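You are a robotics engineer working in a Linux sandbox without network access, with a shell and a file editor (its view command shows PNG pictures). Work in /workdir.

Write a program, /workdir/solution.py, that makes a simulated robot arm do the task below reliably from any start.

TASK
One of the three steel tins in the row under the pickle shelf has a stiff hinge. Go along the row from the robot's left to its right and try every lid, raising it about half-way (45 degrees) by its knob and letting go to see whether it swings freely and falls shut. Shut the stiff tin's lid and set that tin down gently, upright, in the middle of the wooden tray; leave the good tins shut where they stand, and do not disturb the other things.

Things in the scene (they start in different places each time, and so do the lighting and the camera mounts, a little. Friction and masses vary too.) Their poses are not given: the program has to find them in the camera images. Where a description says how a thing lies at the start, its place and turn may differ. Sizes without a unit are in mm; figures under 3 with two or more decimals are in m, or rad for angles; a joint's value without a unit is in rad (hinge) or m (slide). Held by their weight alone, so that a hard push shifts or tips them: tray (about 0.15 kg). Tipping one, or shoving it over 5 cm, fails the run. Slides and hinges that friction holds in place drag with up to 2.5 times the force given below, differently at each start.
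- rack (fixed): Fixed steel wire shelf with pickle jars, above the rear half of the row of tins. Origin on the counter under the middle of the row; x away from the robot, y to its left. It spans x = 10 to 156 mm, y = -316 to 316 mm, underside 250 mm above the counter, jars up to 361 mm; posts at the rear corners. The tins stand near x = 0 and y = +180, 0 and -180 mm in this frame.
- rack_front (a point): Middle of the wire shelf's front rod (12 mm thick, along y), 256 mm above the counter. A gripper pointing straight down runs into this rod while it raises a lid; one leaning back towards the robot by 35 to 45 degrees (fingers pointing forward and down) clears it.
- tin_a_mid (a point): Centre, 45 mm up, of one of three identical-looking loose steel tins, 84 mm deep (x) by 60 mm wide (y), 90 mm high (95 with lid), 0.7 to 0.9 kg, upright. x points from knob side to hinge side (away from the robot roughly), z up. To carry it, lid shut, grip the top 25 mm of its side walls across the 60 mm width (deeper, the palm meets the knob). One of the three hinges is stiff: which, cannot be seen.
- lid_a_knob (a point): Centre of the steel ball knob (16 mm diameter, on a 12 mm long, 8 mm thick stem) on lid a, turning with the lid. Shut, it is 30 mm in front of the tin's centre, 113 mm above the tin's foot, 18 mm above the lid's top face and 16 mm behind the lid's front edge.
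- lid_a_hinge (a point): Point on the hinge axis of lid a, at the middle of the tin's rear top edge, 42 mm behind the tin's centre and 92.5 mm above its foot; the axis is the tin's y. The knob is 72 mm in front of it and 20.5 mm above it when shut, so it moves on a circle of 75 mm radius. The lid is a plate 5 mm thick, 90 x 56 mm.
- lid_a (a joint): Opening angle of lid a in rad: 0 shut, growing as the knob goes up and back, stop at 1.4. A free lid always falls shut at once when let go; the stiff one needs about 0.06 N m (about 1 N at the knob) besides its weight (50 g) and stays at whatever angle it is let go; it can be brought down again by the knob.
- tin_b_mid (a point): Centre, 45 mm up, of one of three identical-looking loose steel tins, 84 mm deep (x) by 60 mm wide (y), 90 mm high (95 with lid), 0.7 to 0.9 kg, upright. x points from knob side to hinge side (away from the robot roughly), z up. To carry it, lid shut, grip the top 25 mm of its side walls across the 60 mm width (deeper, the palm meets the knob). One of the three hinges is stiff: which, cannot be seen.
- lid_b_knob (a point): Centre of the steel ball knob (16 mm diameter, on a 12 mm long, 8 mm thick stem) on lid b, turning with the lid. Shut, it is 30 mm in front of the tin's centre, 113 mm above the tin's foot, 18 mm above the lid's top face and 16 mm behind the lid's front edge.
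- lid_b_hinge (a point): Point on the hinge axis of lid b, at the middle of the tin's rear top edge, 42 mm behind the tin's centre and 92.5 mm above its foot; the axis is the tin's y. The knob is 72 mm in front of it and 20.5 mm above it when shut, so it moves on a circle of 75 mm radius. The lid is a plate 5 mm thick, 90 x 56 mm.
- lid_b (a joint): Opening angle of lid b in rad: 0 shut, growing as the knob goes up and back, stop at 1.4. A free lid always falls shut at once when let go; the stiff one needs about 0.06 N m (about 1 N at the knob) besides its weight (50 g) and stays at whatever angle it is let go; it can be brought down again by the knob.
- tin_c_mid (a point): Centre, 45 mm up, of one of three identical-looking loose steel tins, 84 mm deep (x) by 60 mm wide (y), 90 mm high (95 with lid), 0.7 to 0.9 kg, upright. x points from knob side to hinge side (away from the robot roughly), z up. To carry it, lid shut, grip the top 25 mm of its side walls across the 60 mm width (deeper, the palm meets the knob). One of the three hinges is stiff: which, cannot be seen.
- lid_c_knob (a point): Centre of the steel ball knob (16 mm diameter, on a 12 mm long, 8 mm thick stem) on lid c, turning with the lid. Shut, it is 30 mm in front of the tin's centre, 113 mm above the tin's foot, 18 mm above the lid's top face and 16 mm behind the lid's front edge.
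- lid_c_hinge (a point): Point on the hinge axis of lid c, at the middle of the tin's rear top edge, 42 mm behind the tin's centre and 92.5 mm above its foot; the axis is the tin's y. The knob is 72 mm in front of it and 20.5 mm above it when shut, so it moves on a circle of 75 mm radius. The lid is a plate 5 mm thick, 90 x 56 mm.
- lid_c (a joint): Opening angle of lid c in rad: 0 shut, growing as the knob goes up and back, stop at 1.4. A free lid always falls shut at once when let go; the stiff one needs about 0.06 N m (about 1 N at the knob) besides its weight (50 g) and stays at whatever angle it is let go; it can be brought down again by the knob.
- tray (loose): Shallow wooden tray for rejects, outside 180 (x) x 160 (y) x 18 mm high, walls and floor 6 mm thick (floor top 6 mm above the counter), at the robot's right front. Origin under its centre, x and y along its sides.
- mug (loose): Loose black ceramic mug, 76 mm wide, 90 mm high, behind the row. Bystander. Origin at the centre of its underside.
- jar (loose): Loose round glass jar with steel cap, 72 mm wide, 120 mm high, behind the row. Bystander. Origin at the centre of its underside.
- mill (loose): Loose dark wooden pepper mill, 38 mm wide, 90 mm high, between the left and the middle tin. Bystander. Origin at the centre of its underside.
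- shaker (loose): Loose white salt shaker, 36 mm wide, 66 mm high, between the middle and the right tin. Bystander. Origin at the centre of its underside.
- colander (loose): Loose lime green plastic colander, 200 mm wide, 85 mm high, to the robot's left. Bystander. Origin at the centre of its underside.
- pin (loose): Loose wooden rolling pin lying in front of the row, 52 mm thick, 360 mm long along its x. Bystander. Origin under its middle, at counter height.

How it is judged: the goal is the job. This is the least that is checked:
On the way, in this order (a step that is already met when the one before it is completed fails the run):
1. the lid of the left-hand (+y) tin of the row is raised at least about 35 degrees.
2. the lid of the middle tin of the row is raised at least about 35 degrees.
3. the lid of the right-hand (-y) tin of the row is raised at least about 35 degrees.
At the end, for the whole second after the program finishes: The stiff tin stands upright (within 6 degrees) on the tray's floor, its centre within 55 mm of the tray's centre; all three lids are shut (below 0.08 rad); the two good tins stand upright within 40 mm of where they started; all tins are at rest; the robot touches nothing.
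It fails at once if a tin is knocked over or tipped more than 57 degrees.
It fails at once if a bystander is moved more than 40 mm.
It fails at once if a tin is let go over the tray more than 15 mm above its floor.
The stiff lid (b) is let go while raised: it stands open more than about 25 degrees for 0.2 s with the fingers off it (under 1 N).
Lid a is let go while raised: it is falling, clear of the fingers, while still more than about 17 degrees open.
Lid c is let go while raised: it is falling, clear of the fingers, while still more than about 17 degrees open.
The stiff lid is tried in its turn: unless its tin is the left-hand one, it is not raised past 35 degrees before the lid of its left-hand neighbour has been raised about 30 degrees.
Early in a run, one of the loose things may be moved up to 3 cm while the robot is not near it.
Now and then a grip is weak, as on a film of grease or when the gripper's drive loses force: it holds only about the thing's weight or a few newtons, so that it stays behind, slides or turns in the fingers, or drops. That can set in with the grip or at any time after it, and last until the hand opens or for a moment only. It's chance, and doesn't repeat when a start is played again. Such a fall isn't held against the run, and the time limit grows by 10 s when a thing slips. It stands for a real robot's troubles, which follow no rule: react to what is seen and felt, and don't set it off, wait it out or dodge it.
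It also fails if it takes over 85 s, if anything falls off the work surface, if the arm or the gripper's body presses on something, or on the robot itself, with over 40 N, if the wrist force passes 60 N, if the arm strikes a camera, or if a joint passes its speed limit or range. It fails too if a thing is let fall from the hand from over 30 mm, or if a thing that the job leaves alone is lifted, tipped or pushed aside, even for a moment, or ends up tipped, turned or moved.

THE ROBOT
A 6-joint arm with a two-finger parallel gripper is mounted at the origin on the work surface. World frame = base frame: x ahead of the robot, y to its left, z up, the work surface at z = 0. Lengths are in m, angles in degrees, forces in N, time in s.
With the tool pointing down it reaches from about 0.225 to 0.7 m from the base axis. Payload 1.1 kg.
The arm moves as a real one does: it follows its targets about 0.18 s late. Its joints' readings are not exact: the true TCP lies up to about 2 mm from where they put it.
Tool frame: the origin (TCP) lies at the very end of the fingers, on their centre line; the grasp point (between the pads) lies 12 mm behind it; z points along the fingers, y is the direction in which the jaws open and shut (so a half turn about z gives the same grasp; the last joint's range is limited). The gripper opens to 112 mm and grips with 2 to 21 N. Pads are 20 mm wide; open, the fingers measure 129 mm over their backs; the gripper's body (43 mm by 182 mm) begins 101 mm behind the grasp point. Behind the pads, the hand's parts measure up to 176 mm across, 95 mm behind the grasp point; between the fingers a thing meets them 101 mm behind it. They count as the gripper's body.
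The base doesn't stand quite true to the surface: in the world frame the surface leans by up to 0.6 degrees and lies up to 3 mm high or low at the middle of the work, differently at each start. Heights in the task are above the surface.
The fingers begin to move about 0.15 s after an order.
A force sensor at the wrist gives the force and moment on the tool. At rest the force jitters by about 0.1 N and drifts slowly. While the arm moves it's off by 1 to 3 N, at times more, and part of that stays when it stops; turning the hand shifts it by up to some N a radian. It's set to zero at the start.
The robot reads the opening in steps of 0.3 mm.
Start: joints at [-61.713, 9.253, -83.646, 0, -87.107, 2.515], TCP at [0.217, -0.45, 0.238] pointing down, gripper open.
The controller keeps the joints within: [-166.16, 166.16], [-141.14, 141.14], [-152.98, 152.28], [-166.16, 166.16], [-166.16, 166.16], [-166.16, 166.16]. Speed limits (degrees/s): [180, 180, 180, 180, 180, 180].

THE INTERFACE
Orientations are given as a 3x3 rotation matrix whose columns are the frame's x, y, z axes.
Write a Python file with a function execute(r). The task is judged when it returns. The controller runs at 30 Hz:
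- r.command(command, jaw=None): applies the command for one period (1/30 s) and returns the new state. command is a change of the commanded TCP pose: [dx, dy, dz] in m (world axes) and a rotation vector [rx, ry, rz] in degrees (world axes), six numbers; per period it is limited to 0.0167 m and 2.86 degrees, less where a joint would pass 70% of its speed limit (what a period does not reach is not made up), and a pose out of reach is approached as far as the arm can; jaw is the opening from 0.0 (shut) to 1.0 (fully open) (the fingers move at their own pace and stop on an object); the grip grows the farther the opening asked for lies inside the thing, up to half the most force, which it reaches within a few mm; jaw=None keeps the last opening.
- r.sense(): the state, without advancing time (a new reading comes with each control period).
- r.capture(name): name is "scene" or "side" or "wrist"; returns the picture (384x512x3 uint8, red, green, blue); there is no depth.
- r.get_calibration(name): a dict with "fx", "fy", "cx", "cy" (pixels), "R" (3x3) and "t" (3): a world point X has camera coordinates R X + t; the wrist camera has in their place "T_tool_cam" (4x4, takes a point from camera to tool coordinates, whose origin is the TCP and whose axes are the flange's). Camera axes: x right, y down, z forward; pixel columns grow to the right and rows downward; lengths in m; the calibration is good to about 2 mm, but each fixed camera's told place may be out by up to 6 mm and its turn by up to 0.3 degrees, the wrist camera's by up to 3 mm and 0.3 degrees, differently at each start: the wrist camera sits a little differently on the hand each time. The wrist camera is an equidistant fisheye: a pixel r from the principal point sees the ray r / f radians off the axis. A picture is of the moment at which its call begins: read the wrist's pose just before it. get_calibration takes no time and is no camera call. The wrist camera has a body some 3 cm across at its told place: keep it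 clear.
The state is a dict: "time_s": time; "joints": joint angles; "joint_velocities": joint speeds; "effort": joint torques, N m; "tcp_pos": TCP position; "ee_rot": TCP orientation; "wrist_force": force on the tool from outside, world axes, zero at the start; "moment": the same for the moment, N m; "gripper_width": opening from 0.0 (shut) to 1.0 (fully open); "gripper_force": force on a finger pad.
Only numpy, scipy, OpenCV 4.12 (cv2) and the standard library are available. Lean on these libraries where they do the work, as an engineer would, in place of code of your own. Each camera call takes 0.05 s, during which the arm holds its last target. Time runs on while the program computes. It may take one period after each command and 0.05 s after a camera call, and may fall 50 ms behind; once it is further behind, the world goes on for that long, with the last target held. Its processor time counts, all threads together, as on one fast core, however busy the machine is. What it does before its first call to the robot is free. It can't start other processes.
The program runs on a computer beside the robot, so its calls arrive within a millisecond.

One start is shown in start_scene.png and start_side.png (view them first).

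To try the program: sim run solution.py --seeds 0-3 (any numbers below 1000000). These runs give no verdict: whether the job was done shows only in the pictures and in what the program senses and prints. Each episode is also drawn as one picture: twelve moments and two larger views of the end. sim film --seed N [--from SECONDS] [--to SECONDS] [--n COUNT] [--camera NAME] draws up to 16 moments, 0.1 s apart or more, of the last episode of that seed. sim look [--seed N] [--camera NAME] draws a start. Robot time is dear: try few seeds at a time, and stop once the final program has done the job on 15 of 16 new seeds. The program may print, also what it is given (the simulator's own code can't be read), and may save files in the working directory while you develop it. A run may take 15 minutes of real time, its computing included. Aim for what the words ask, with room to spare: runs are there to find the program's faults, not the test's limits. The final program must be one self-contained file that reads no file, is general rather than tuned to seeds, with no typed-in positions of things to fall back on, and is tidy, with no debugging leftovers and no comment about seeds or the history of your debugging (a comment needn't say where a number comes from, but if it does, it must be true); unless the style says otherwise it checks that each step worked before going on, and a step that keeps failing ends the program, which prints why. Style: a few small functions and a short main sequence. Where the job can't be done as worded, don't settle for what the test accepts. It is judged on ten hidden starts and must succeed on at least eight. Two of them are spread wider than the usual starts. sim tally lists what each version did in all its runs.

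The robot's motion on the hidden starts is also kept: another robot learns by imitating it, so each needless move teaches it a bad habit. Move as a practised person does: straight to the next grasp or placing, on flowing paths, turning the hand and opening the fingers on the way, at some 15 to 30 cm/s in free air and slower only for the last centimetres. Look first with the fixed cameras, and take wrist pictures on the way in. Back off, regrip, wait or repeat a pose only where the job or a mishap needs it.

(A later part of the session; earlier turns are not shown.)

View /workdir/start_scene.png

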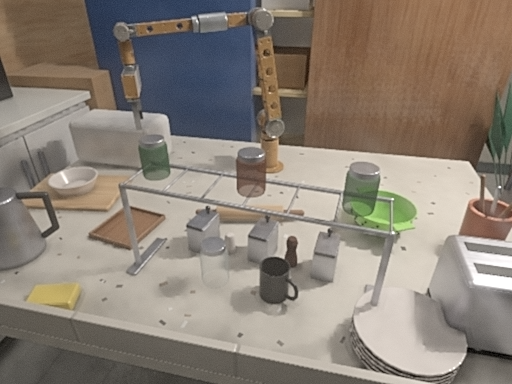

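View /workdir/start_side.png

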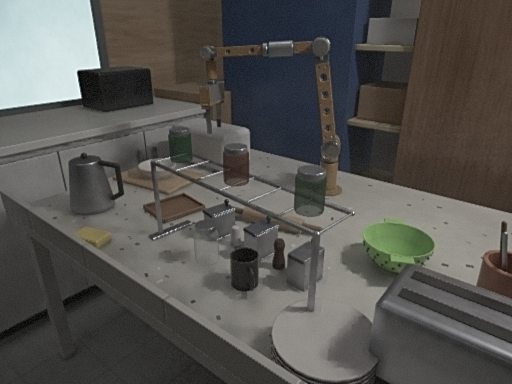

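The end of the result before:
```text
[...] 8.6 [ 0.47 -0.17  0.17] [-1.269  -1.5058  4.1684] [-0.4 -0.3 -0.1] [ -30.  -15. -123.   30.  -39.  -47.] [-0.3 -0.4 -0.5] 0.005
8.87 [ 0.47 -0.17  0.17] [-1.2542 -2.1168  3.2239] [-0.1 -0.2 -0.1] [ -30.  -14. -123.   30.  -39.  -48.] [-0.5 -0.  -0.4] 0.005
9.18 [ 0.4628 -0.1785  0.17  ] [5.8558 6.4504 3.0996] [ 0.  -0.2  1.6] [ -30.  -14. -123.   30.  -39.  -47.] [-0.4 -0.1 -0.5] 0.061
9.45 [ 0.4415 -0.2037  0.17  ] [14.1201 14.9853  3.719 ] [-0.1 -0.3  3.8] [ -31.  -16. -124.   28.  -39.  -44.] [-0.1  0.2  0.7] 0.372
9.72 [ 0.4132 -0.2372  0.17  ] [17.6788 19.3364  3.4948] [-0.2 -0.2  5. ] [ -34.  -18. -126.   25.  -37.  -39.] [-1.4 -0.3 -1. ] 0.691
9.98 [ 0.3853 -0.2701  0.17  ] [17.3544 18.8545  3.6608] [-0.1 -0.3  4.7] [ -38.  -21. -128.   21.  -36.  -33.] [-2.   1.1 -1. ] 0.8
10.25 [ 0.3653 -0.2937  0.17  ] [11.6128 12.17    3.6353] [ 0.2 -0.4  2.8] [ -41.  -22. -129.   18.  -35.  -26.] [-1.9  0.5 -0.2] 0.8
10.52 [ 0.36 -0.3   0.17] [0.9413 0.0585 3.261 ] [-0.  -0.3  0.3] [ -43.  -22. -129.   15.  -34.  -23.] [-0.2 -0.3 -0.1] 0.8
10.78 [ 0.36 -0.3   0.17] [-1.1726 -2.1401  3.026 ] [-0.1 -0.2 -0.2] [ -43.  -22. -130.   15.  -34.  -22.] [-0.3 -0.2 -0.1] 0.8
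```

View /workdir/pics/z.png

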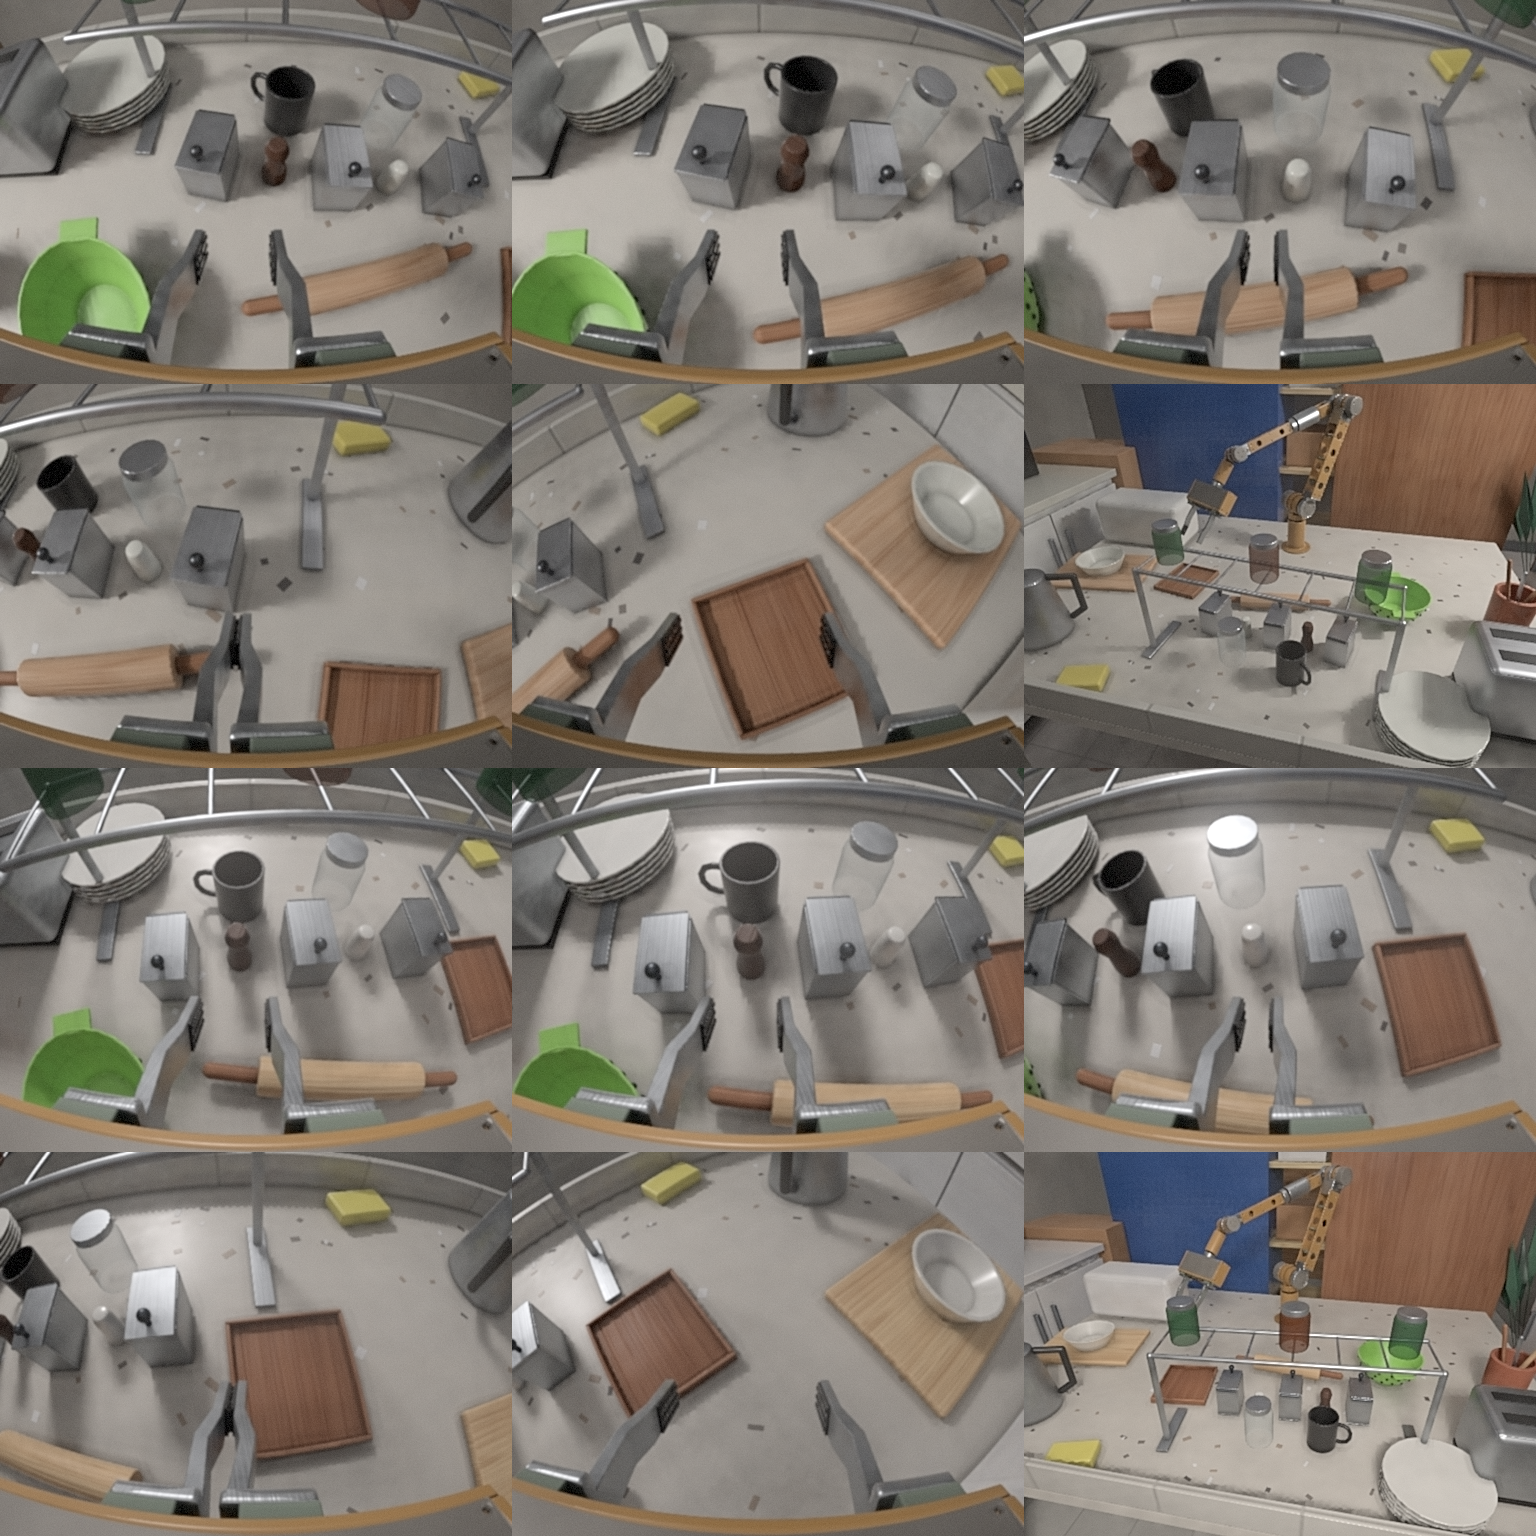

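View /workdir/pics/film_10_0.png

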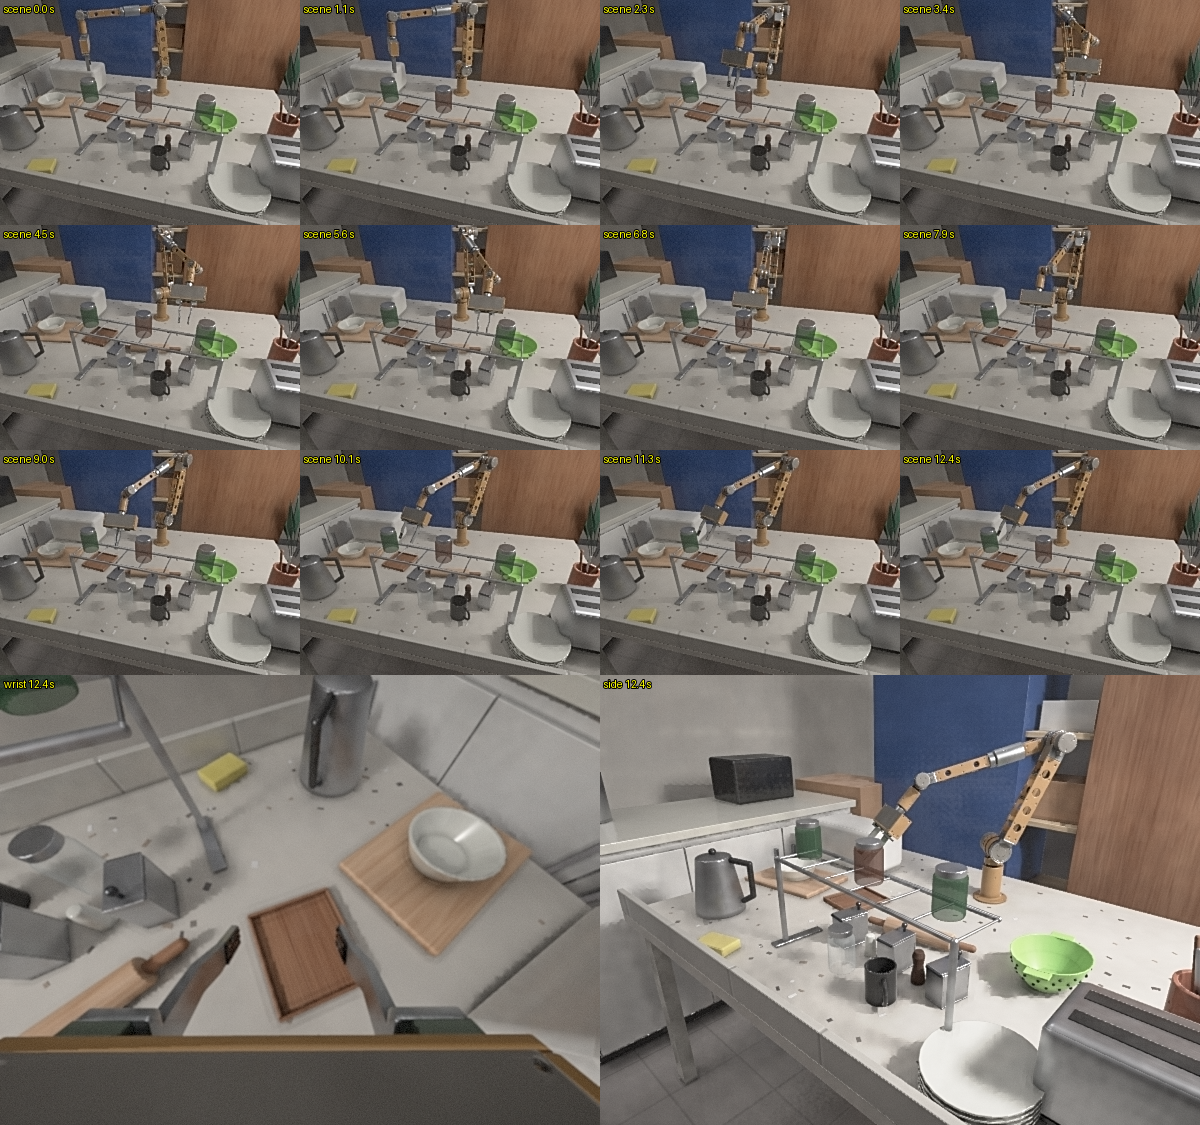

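```bash
cd /workdir; cat > v3.py <<'E'
import pickle,cv2,numpy as np
def proj(c,X):
    T=np.linalg.inv(c['T_tool_cam']);Y=X@T[:3,:3].T+T[:3,3];r=np.hypot(Y[:,0],Y[:,1]);k=np.arctan2(r,Y[:,2])/r*c['fx']
    return Y[:,:2]*k[:,None]+[c['cx'],c['cy']]
rows=[]
for k in range(8):
    p=pickle.load(open(f'd/p{k}.pkl','rb'));im,c=p['wrist'];t=[]
    for s,x0 in((-1,112),(1,312)):
        z=cv2.resize(im[215:300,x0:x0+55,::-1],None,fx=7,fy=7,interpolation=cv2.INTER_CUBIC)
        z=cv2.convertScaleAbs(z,alpha=1.5)
        for u in proj(c,np.array([[a,s*.056,b] for a in(-.01,.01) for b in (0,-.024)])):
            cv2.circle(z,tuple(((u-[x0,215]+.5)*7).astype(int)),3,(0,0,255),-1)
        t.append(z)
    rows.append(np.hstack(t))
cv2.imwrite('pics/z.png',np.vstack([np.hstack(rows[i*2:i*2+2]) for i in range(3)]))
ims=[]
for k in range(2):
    cal,log,pics=pickle.load(open(f'e/p{k}.pkl','rb'))
    ims.append(np.hstack([cv2.resize(pics[i][2][90:290,120:300,::-1],None,fx=4,fy=4,interpolation=cv2.INTER_CUBIC) for i in (5,6)]))
cv2.imwrite('pics/z2.png',np.vstack(ims))
E
python3 v3.py
```

View /workdir/pics/z.png

View /workdir/pics/z2.png

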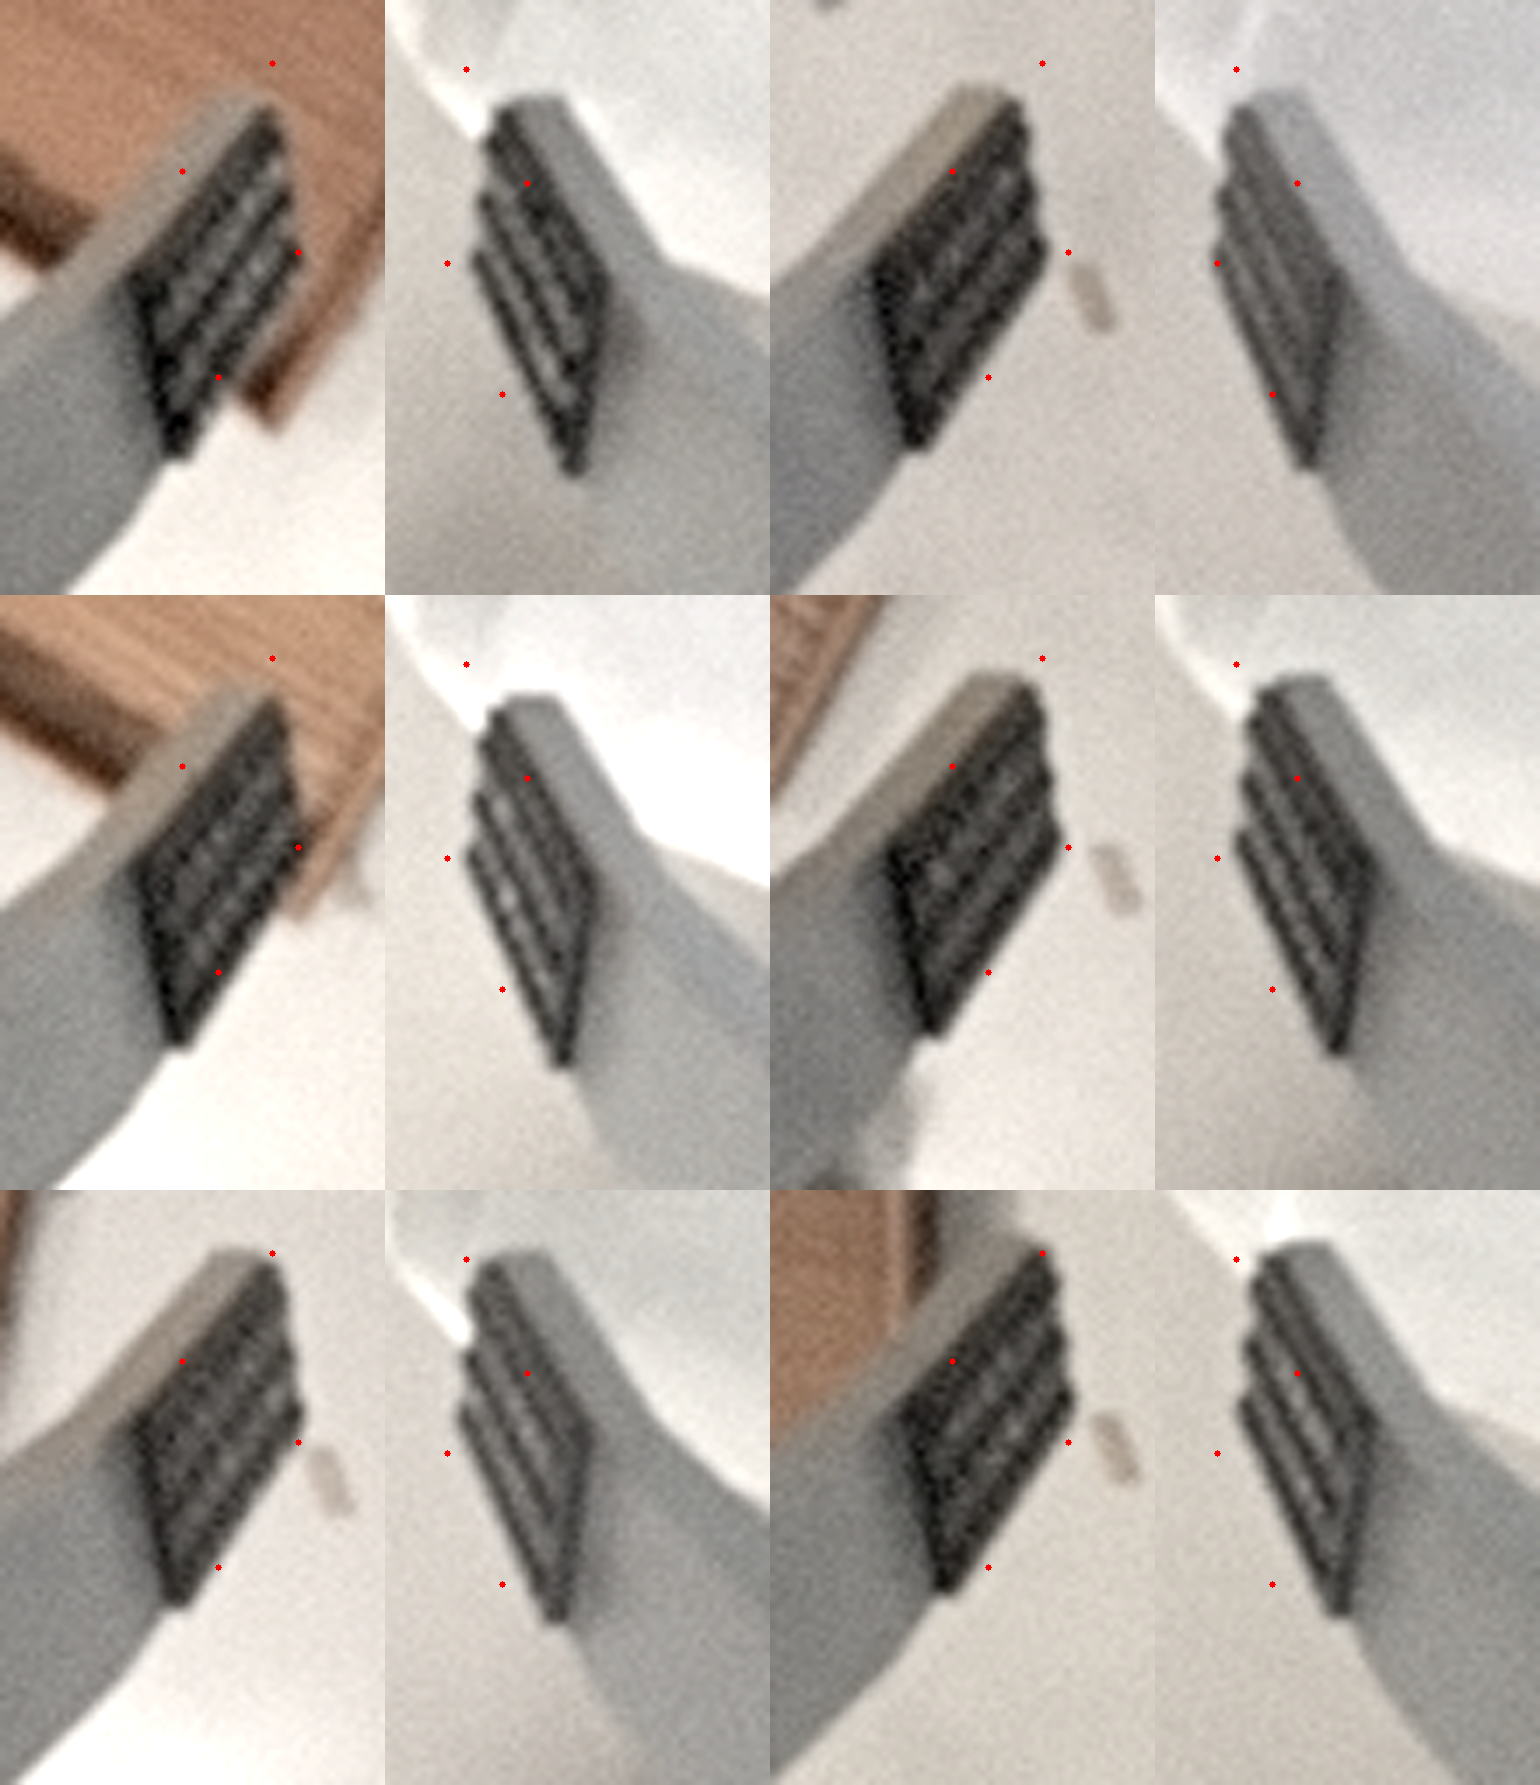

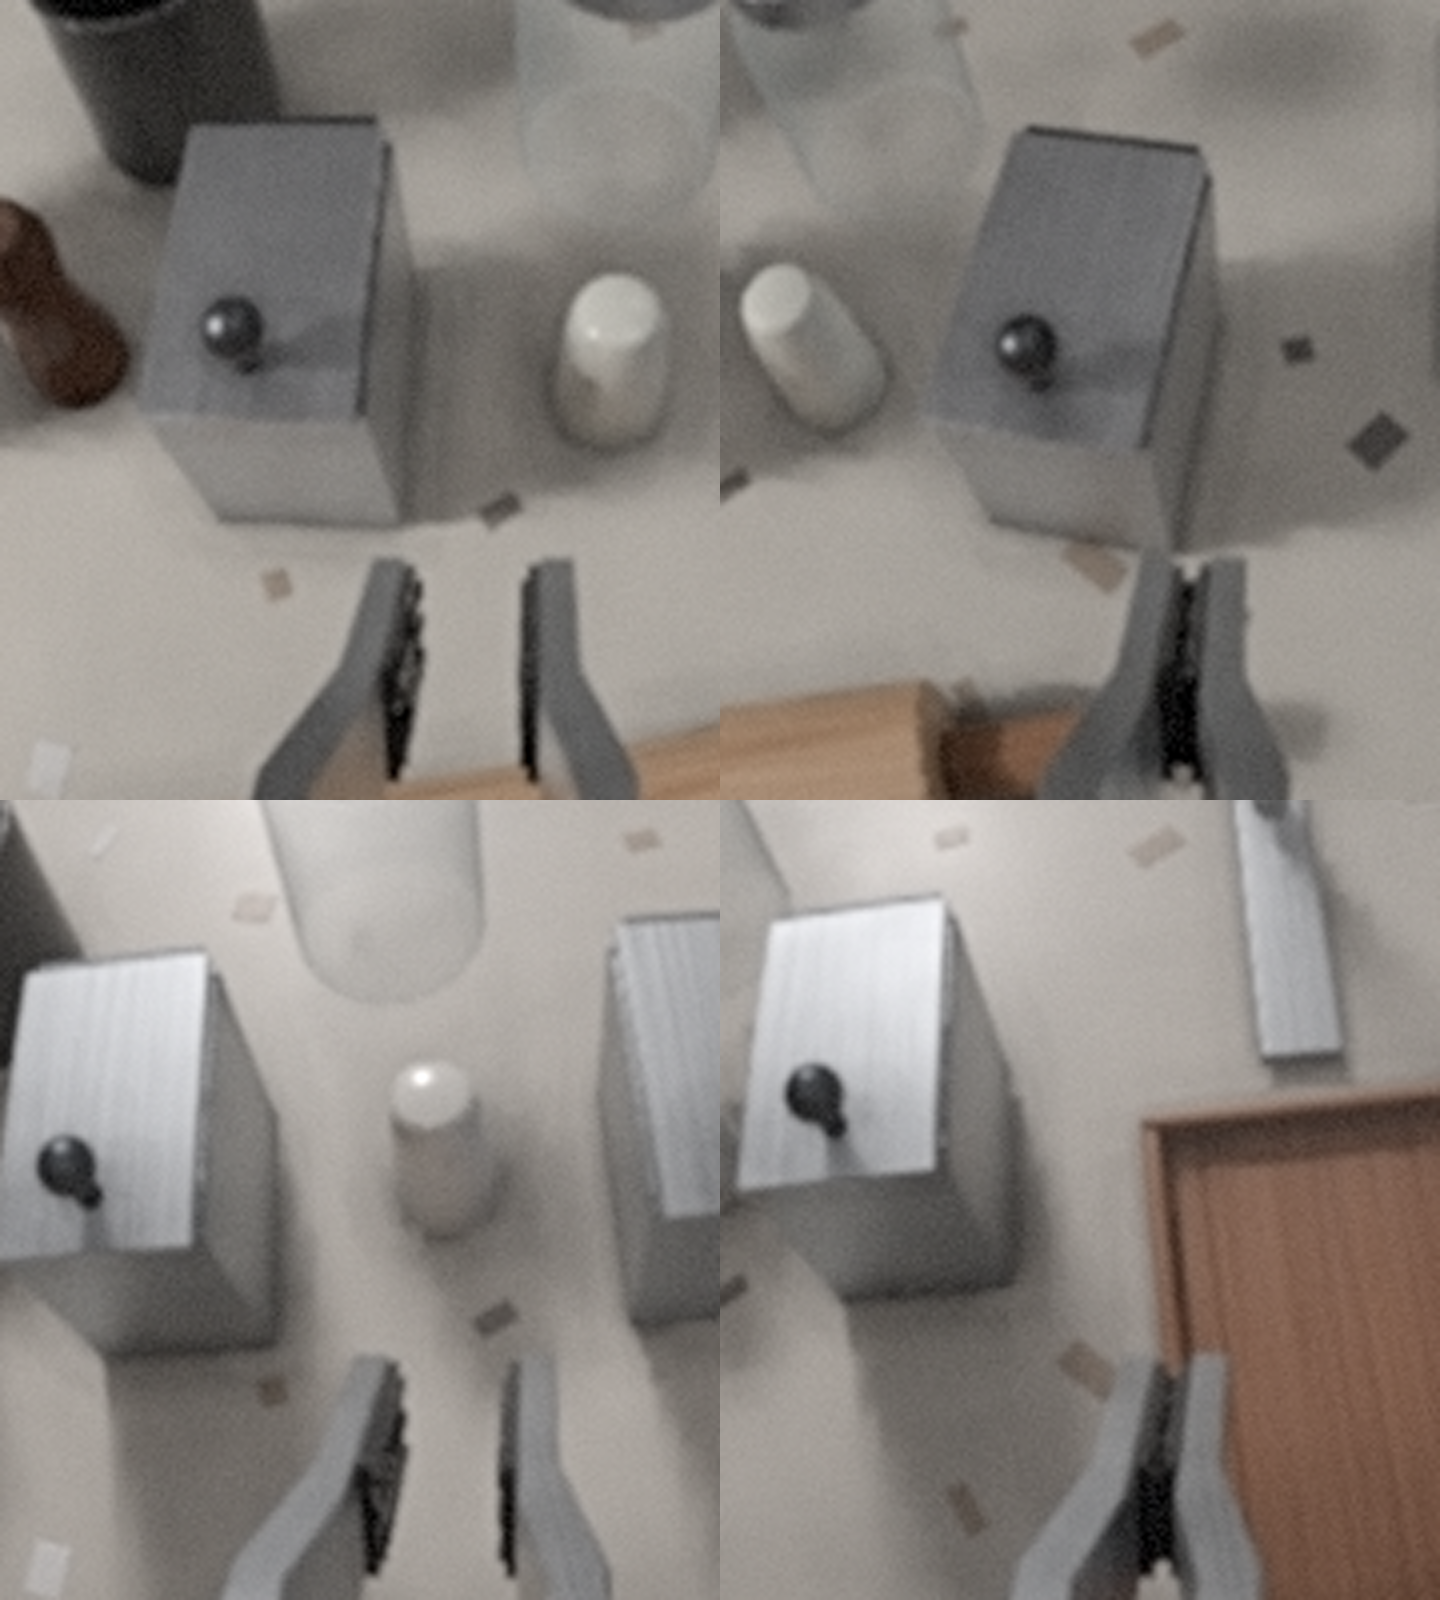

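```bash
cd /workdir; cat > vis.py <<'E'
import itertools
import cv2
import numpy as np
from scipy.spatial.transform import Rotation

MM = 1e-3
HINGE = np.array([42, 0, 92.5]) * MM
KNOB = np.array([-30, 0, 113]) * MM

def place(pose, pts):
    """Points of a thing at pose(s) (x, y, z, yaw), in the world."""
    x, y, z, yaw = (np.asarray(pose, np.float32)[..., i, None] for i in range(4))
    a, b, c = np.asarray(pts, np.float32).reshape(-1, 3).T
    cos, sin = np.cos(yaw), np.sin(yaw)
    return np.stack([x + cos * a - sin * b, y + sin * a + cos * b, z + c], -1)

def local(pose, point):
    return Rotation.from_euler('z', -pose[3]).apply(point - pose[:3])

class View:
    def __init__(self, image, cal, R, t, fisheye=False):
        self.image, self.cal, self.fisheye = image, cal, fisheye
        self.R, self.t, self.eye = R.astype(np.float32), t.astype(np.float32), -R.T @ t
        self.clear = np.ones(image.shape[:2], np.float32)
        self.fields = {}
    def project(self, pts):
        cam = (pts.reshape(-1, 3).astype(np.float32) @ self.R.T + self.t).reshape(pts.shape)
        x, y, z = cam[..., 0], cam[..., 1], cam[..., 2]
        if self.fisheye:
            rho = np.sqrt(x * x + y * y) + 1e-9
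            k = np.arctan2(rho, z) / rho
        else:
            k = 1 / z
        c = self.cal
        return x * k * float(c['fx']) + float(c['cx']), y * k * float(c['fy']) + float(c['cy'])
    def edges(self, blur):
        if not self.fields:
            img = cv2.GaussianBlur(np.log(self.image.astype(np.float32) + 20), (0, 0), 0.8)
            gx, gy = (cv2.Sobel(img, -1, *d, scale=1 / 8) for d in ((1, 0), (0, 1)))
            mean = np.full((1, 3), 1 / 3)
            xx, yy, xy = (cv2.transform(v, mean) for v in (gx * gx, gy * gy, gx * gy))
            size = np.sqrt(xx + yy) + 1e-6
            k = self.clear / (size * (size + 0.03))
            self.fields[0] = cv2.merge([(yy - xx) * k, -2 * xy * k])
        if blur not in self.fields:
            self.fields[blur] = cv2.GaussianBlur(self.fields[0], (0, 0), blur)
        return self.fields[blur]

def outline(corners, step, closed=False):
    """Short strokes (n, 2, 3) along a polyline."""
    corners = np.asarray(corners, float)
    ends = np.roll(corners, -1, 0) if closed else corners[1:]
    strokes = []
    for a, b in zip(corners, ends):
        n = max(1, round(np.linalg.norm(b - a) / step))
        pts = a + np.outer((np.arange(n) + 0.5) / n, b - a)
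        strokes.append(np.stack([pts, pts + MM * (b - a) / np.linalg.norm(b - a)], 1))
    return np.concatenate(strokes)

def match(view, poses, strokes, blur):
    u, v = view.project(place(poses, strokes[:, 0]))
    du, dv = view.project(place(poses, strokes[:, 1]))
    du, dv = du - u, dv - v
    f = cv2.remap(view.edges(blur), u, v, cv2.INTER_LINEAR)
    return ((f[..., 0] * (du * du - dv * dv) + f[..., 1] * 2 * du * dv) / (du * du + dv * dv + 1e-9)).mean(-1)

def grid(centre, span, step):
    axes = [np.linspace(-s, s, 2 * round(s / d) + 1) for s, d in zip(span, step)]
    return centre + np.stack(np.meshgrid(*axes), -1).reshape(-1, len(axes))

def climb(score, pose, step, rounds=4):
    step = np.array(step, float)
    moves = np.unique(np.array(list(itertools.product((-1, 0, 1), repeat=len(step)))) * (step > 0), axis=0)
    for _ in range(6 * rounds):
        poses = pose + moves * step
        s = score(poses)
        pose = poses[s.argmax()]
        if not moves[s.argmax()].any():
            step /= 2
            rounds -= 1
            if not rounds:
                break
    return pose, s.max()

def rack_model():
    rods = [[(x, -310, 256), (x, 310, 256)] for x in (16, 150)]
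    rods += [[(16, y, 256), (150, y, 256)] for y in np.linspace(-310, 310, 7)]
    rods += [[(150, y, 10), (150, y, 250)] for y in (-310, 310)]
    return np.concatenate([outline(np.array(r) * MM, 0.045) for r in rods])

def swing(pts, angle):
    return Rotation.from_euler('y', angle).apply(pts - HINGE) + HINGE

def tin_model(eye, angle=0.0, step=0.007):
    lid = np.array([(-46, -28, 95), (44, -28, 95), (44, 28, 95), (-46, 28, 95)]) * MM
    parts = [outline(swing(lid, angle), step, True)]
    knob = swing(KNOB, angle)
    across = np.linalg.svd((eye - knob)[None])[2][1:]
    a = np.linspace(0, 2 * np.pi, round(0.17 / step), endpoint=False)
    ring = np.stack([np.c_[np.cos(a + d), np.sin(a + d)] for d in (0, 0.02)], 1)
    parts.append(knob + 8 * MM * ring @ across)
    foot = np.array([(-42, -30, 0), (42, -30, 0), (42, 30, 0), (-42, 30, 0)]) * MM
    up = np.array([0, 0, 90 * MM])
    for a, b in zip(foot, np.roll(foot, -1, 0)):
        normal = (a + b) / np.linalg.norm(a + b)
        if normal @ (eye - a) > 0.03:
            parts.append(outline([a + up, a, b, b + up], 2 * step))
    return np.concatenate(parts)

def wrist_view(image, cal, s, shift=np.zeros(3)):
    T = cal['T_tool_cam']
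    R = (s['ee_rot'] @ T[:3, :3]).T
    return View(image, cal, R, -R @ (s['tcp_pos'] + s['ee_rot'] @ (T[:3, 3] + shift)), True)

def draw(view, items, k=2):
    im = cv2.resize(view.image[..., ::-1], None, fx=k, fy=k, interpolation=cv2.INTER_CUBIC)
    for pose, st in items:
        u, v = view.project(place(pose, st[:, 0]))
        for a, b in zip(u, v):
            cv2.circle(im, (int((a + .5) * k), int((b + .5) * k)), 1, (0, 0, 255), -1)
    return im
E
cat > t1.py <<'E'
from vis import *
import pickle,time
np.set_printoptions(precision=4,suppress=True,linewidth=200)
ims=[]
for k in range(8):
    p=pickle.load(open(f'd/p{k}.pkl','rb'))
    t=time.process_time()
    V=[View(p[n][0],p[n][1],p[n][1]['R'],p[n][1]['t']) for n in('scene','side')]
    M=rack_model()
    G=grid([.56,0,0,0],[.16,.2,0,.45],[.016,.02,1,.045])
    S=sum(match(v,G,M,3) for v in V)
    o=np.argsort(-S)[:12]
    res=sorted((climb(lambda P:sum(match(v,P,M,1.5) for v in V),G[i],[.008,.008,0,.02],3) for i in o),key=lambda r:-r[1])
    rack=res[0][0]
    far=[r for r in res if np.abs(r[0]-rack).max()>.02]
    print(k,rack,res[0][1],far[:1],time.process_time()-t)
    items=[[(rack,M)],[(rack,M)]]
    for y in (.18,0,-.18):
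        g=np.r_[place(rack,[0,y,0])[0],rack[3]]
        Ms=[tin_model(local(g,v.eye),0,.012) for v in V]
        G=grid(g,[.05,.05,0,.4],[.005,.005,1,.1])
        f=lambda P,b:sum(match(v,P,m,b) for v,m in zip(V,Ms))
        q,s=climb(lambda P:f(P,0),G[f(G,1).argmax()],[.002,.002,0,.04],3)
        print('   ',local(rack,q[:3]),np.degrees(q[3]-rack[3]).round(1),s)
        for i in (0,1): items[i].append((q,Ms[i]))
    print(time.process_time()-t)
    ims.append(np.hstack([draw(v,it)[260:640,160:880] for v,it in zip(V,items)]))
cv2.imwrite('pics/z.png',np.vstack(ims[:5]))
E
OMP_NUM_THREADS=1 python3 t1.py
cat > t2.py <<'E'
from vis import *
import pickle
np.set_printoptions(precision=2,suppress=True,linewidth=200)
def pads(W,L,t,w=56):
    return np.concatenate([outline(np.array([(-W,y,-t),(W,y,-t),(W,y,-L),(-W,y,-L)])*MM,.002,True) for y in(-w,w)])
V=[]
for k in range(8):
    p=pickle.load(open(f'd/p{k}.pkl','rb'))
    im=cv2.morphologyEx(p['wrist'][0],cv2.MORPH_OPEN,np.ones((3,3)))
    V.append(wrist_view(p['wrist'][0],p['wrist'][1],{'ee_rot':np.eye(3),'tcp_pos':np.zeros(3)}))
def fit(v,M):
    G=grid(np.zeros(4),[.006,.005,.005,0],[.001,.001,.001,1])
    return climb(lambda P:match(v,P,M,0),G[match(v,G,M,0).argmax()],[.0005]*3+[0],3)
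for W in (8,8.5,9,9.5,10):
  for L in (32,34,36,38,40):
    r=[fit(v,pads(W,L,0)) for v in V]
    print(W,L,np.mean([a[1] for a in r]).round(3),np.mean([a[0] for a in r],0)*1e3,np.std([a[0] for a in r],0)*1e3)
E
python3 t2.py
```

View /workdir/pics/z.png

```text
0 [ 0.578  0.046  0.    -0.085] 0.85173315 [] 0.11212726700000003
    [0.0138 0.1892 0.    ] -6.9 0.73118675
    [0.0066 0.0106 0.    ] 5.2 0.56394863
    [ 0.0115 -0.18    0.    ] -3.4 0.44748142
0.18504899000000008
1 [0.594 0.106 0.    0.095] 0.8816626 [] 0.09228677100000005
    [-0.01    0.1805  0.    ] -2.3 0.7514036
    [-0.0079 -0.0038  0.    ] -1.1 0.6816227
    [-0.0083 -0.1722  0.    ] 0.6 0.65326786
0.16787544
2 [ 0.576  0.06   0.    -0.075] 0.8473087 [(array([ 0.586,  0.158,  0.   , -0.08 ]), np.float32(0.6002521))] 0.09440567099999997
    [0.0035 0.1808 0.    ] 4.0 0.67095405
    [0.0013 0.0031 0.    ] -6.9 0.55255514
    [ 0.0075 -0.1729  0.    ] -9.2 0.35612196
0.17301233399999993
3 [0.476 0.096 0.    0.015] 0.90683043 [] 0.09890795000000008
    [-0.0055  0.1786  0.    ] 5.2 0.52128714
    [ 0.0025 -0.003   0.    ] 1.7 0.56021744
    [-0.0044 -0.1759  0.    ] -10.9 0.5029072
0.17747152899999996
4 [ 0.602  0.068  0.    -0.08 ] 0.90891266 [] 0.10122161299999988
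    [0.0099 0.1813 0.    ] -4.6 0.83153486
    [0.0138 0.0026 0.    ] -1.1 0.5382789
    [ 0.0051 -0.1746  0.    ] -1.1 0.51417905
0.17438284000000004
5 [ 0.596  0.094  0.    -0.04 ] 0.93438226 [(array([ 0.6  ,  0.088,  0.   , -0.015]), np.float32(0.925912))] 0.08962229700000002
    [-0.0034  0.1764  0.    ] -4.0 0.83697355
    [-0.0021  0.0034  0.    ] -6.3 0.62581336
    [ 0.0033 -0.1759  0.    ] 3.4 0.45194915
0.1630737
6 [ 0.58  0.06  0.   -0.01] 0.89400667 [] 0.09606058399999995
    [0.0135 0.1806 0.    ] 5.7 0.71071136
    [ 0.0011 -0.0075  0.    ] -4.6 0.5952997
    [ 0.0124 -0.1724  0.    ] 4.0 0.43043724
0.18567134600000013
7 [ 0.578  0.098  0.    -0.045] 0.97529036 [] 0.11585638300000012
    [0.0091 0.1884 0.    ] 1.7 0.7260046
    [0.0058 0.0053 0.    ] -3.4 0.58685225
    [ 0.0151 -0.1703  0.    ] 5.7 0.40759414
0.19991839099999997
8 32 0.584 [-0.53  0.83 -4.12  0.  ] [2.78 1.12 1.54 0.  ]
8 34 0.593 [-0.06  0.83 -4.22  0.  ] [2.24 1.15 1.52 0.  ]
8 36 0.589 [-0.91  1.2  -3.38  0.  ] [2.54 0.98 2.31 0.  ]
8 38 0.578 [-0.25  1.27 -3.22  0.  ] [2.62 1.01 1.36 0.  ]
8 40 0.569 [-1.8   0.91 -2.02  0.  ] [1.16 1.03 1.66 0.  ]
8.5 32 0.605 [ 1.45  1.25 -5.42  0.  ] [1.66 1.17 1.33 0.  ]
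8.5 34 0.61 [ 1.95  1.5  -5.3   0.  ] [1.58 1.05 0.81 0.  ]
8.5 36 0.62 [ 2.02  1.55 -4.56  0.  ] [1.53 0.94 1.25 0.  ]
8.5 38 0.612 [ 1.95  1.44 -3.95  0.  ] [1.46 0.94 1.56 0.  ]
8.5 40 0.593 [ 1.91  1.42 -3.61  0.  ] [1.5  0.97 0.96 0.  ]
9 32 0.617 [ 1.58  1.28 -4.73  0.  ] [1.27 0.95 1.39 0.  ]
9 34 0.634 [ 1.47  1.34 -5.48  0.  ] [1.19 0.88 1.41 0.  ]
9 36 0.656 [ 1.7   1.23 -4.83  0.  ] [1.25 0.91 1.34 0.  ]
9 38 0.662 [ 1.67  1.2  -3.78  0.  ] [1.23 0.91 1.28 0.  ]
9 40 0.646 [ 1.72  1.14 -2.56  0.  ] [1.25 0.91 1.44 0.  ]
9.5 32 0.613 [ 1.36  1.33 -4.73  0.  ] [0.96 1.02 1.79 0.  ]
9.5 34 0.622 [ 1.56  1.23 -4.69  0.  ] [1.13 0.93 1.34 0.  ]
9.5 36 0.659 [ 1.48  1.31 -5.19  0.  ] [1.16 0.9  1.43 0.  ]
9.5 38 0.668 [ 1.69  1.2  -3.28  0.  ] [1.26 0.91 1.25 0.  ]
9.5 40 0.662 [ 1.64  1.2  -2.17  0.  ] [1.24 0.88 1.43 0.  ]
10 32 0.599 [ 1.22  1.06 -3.66  0.  ] [1.19 0.81 2.12 0.  ]
10 34 0.609 [ 1.52  1.38 -4.44  0.  ] [1.19 0.94 0.95 0.  ]
10 36 0.649 [ 1.19  1.3  -5.25  0.  ] [1.18 0.9  1.4  0.  ]
10 38 0.654 [ 1.42  1.22 -3.42  0.  ] [1.27 0.88 1.56 0.  ]
10 40 0.653 [ 1.47  1.25 -2.02  0.  ] [1.24 0.86 1.51 0.  ]
```

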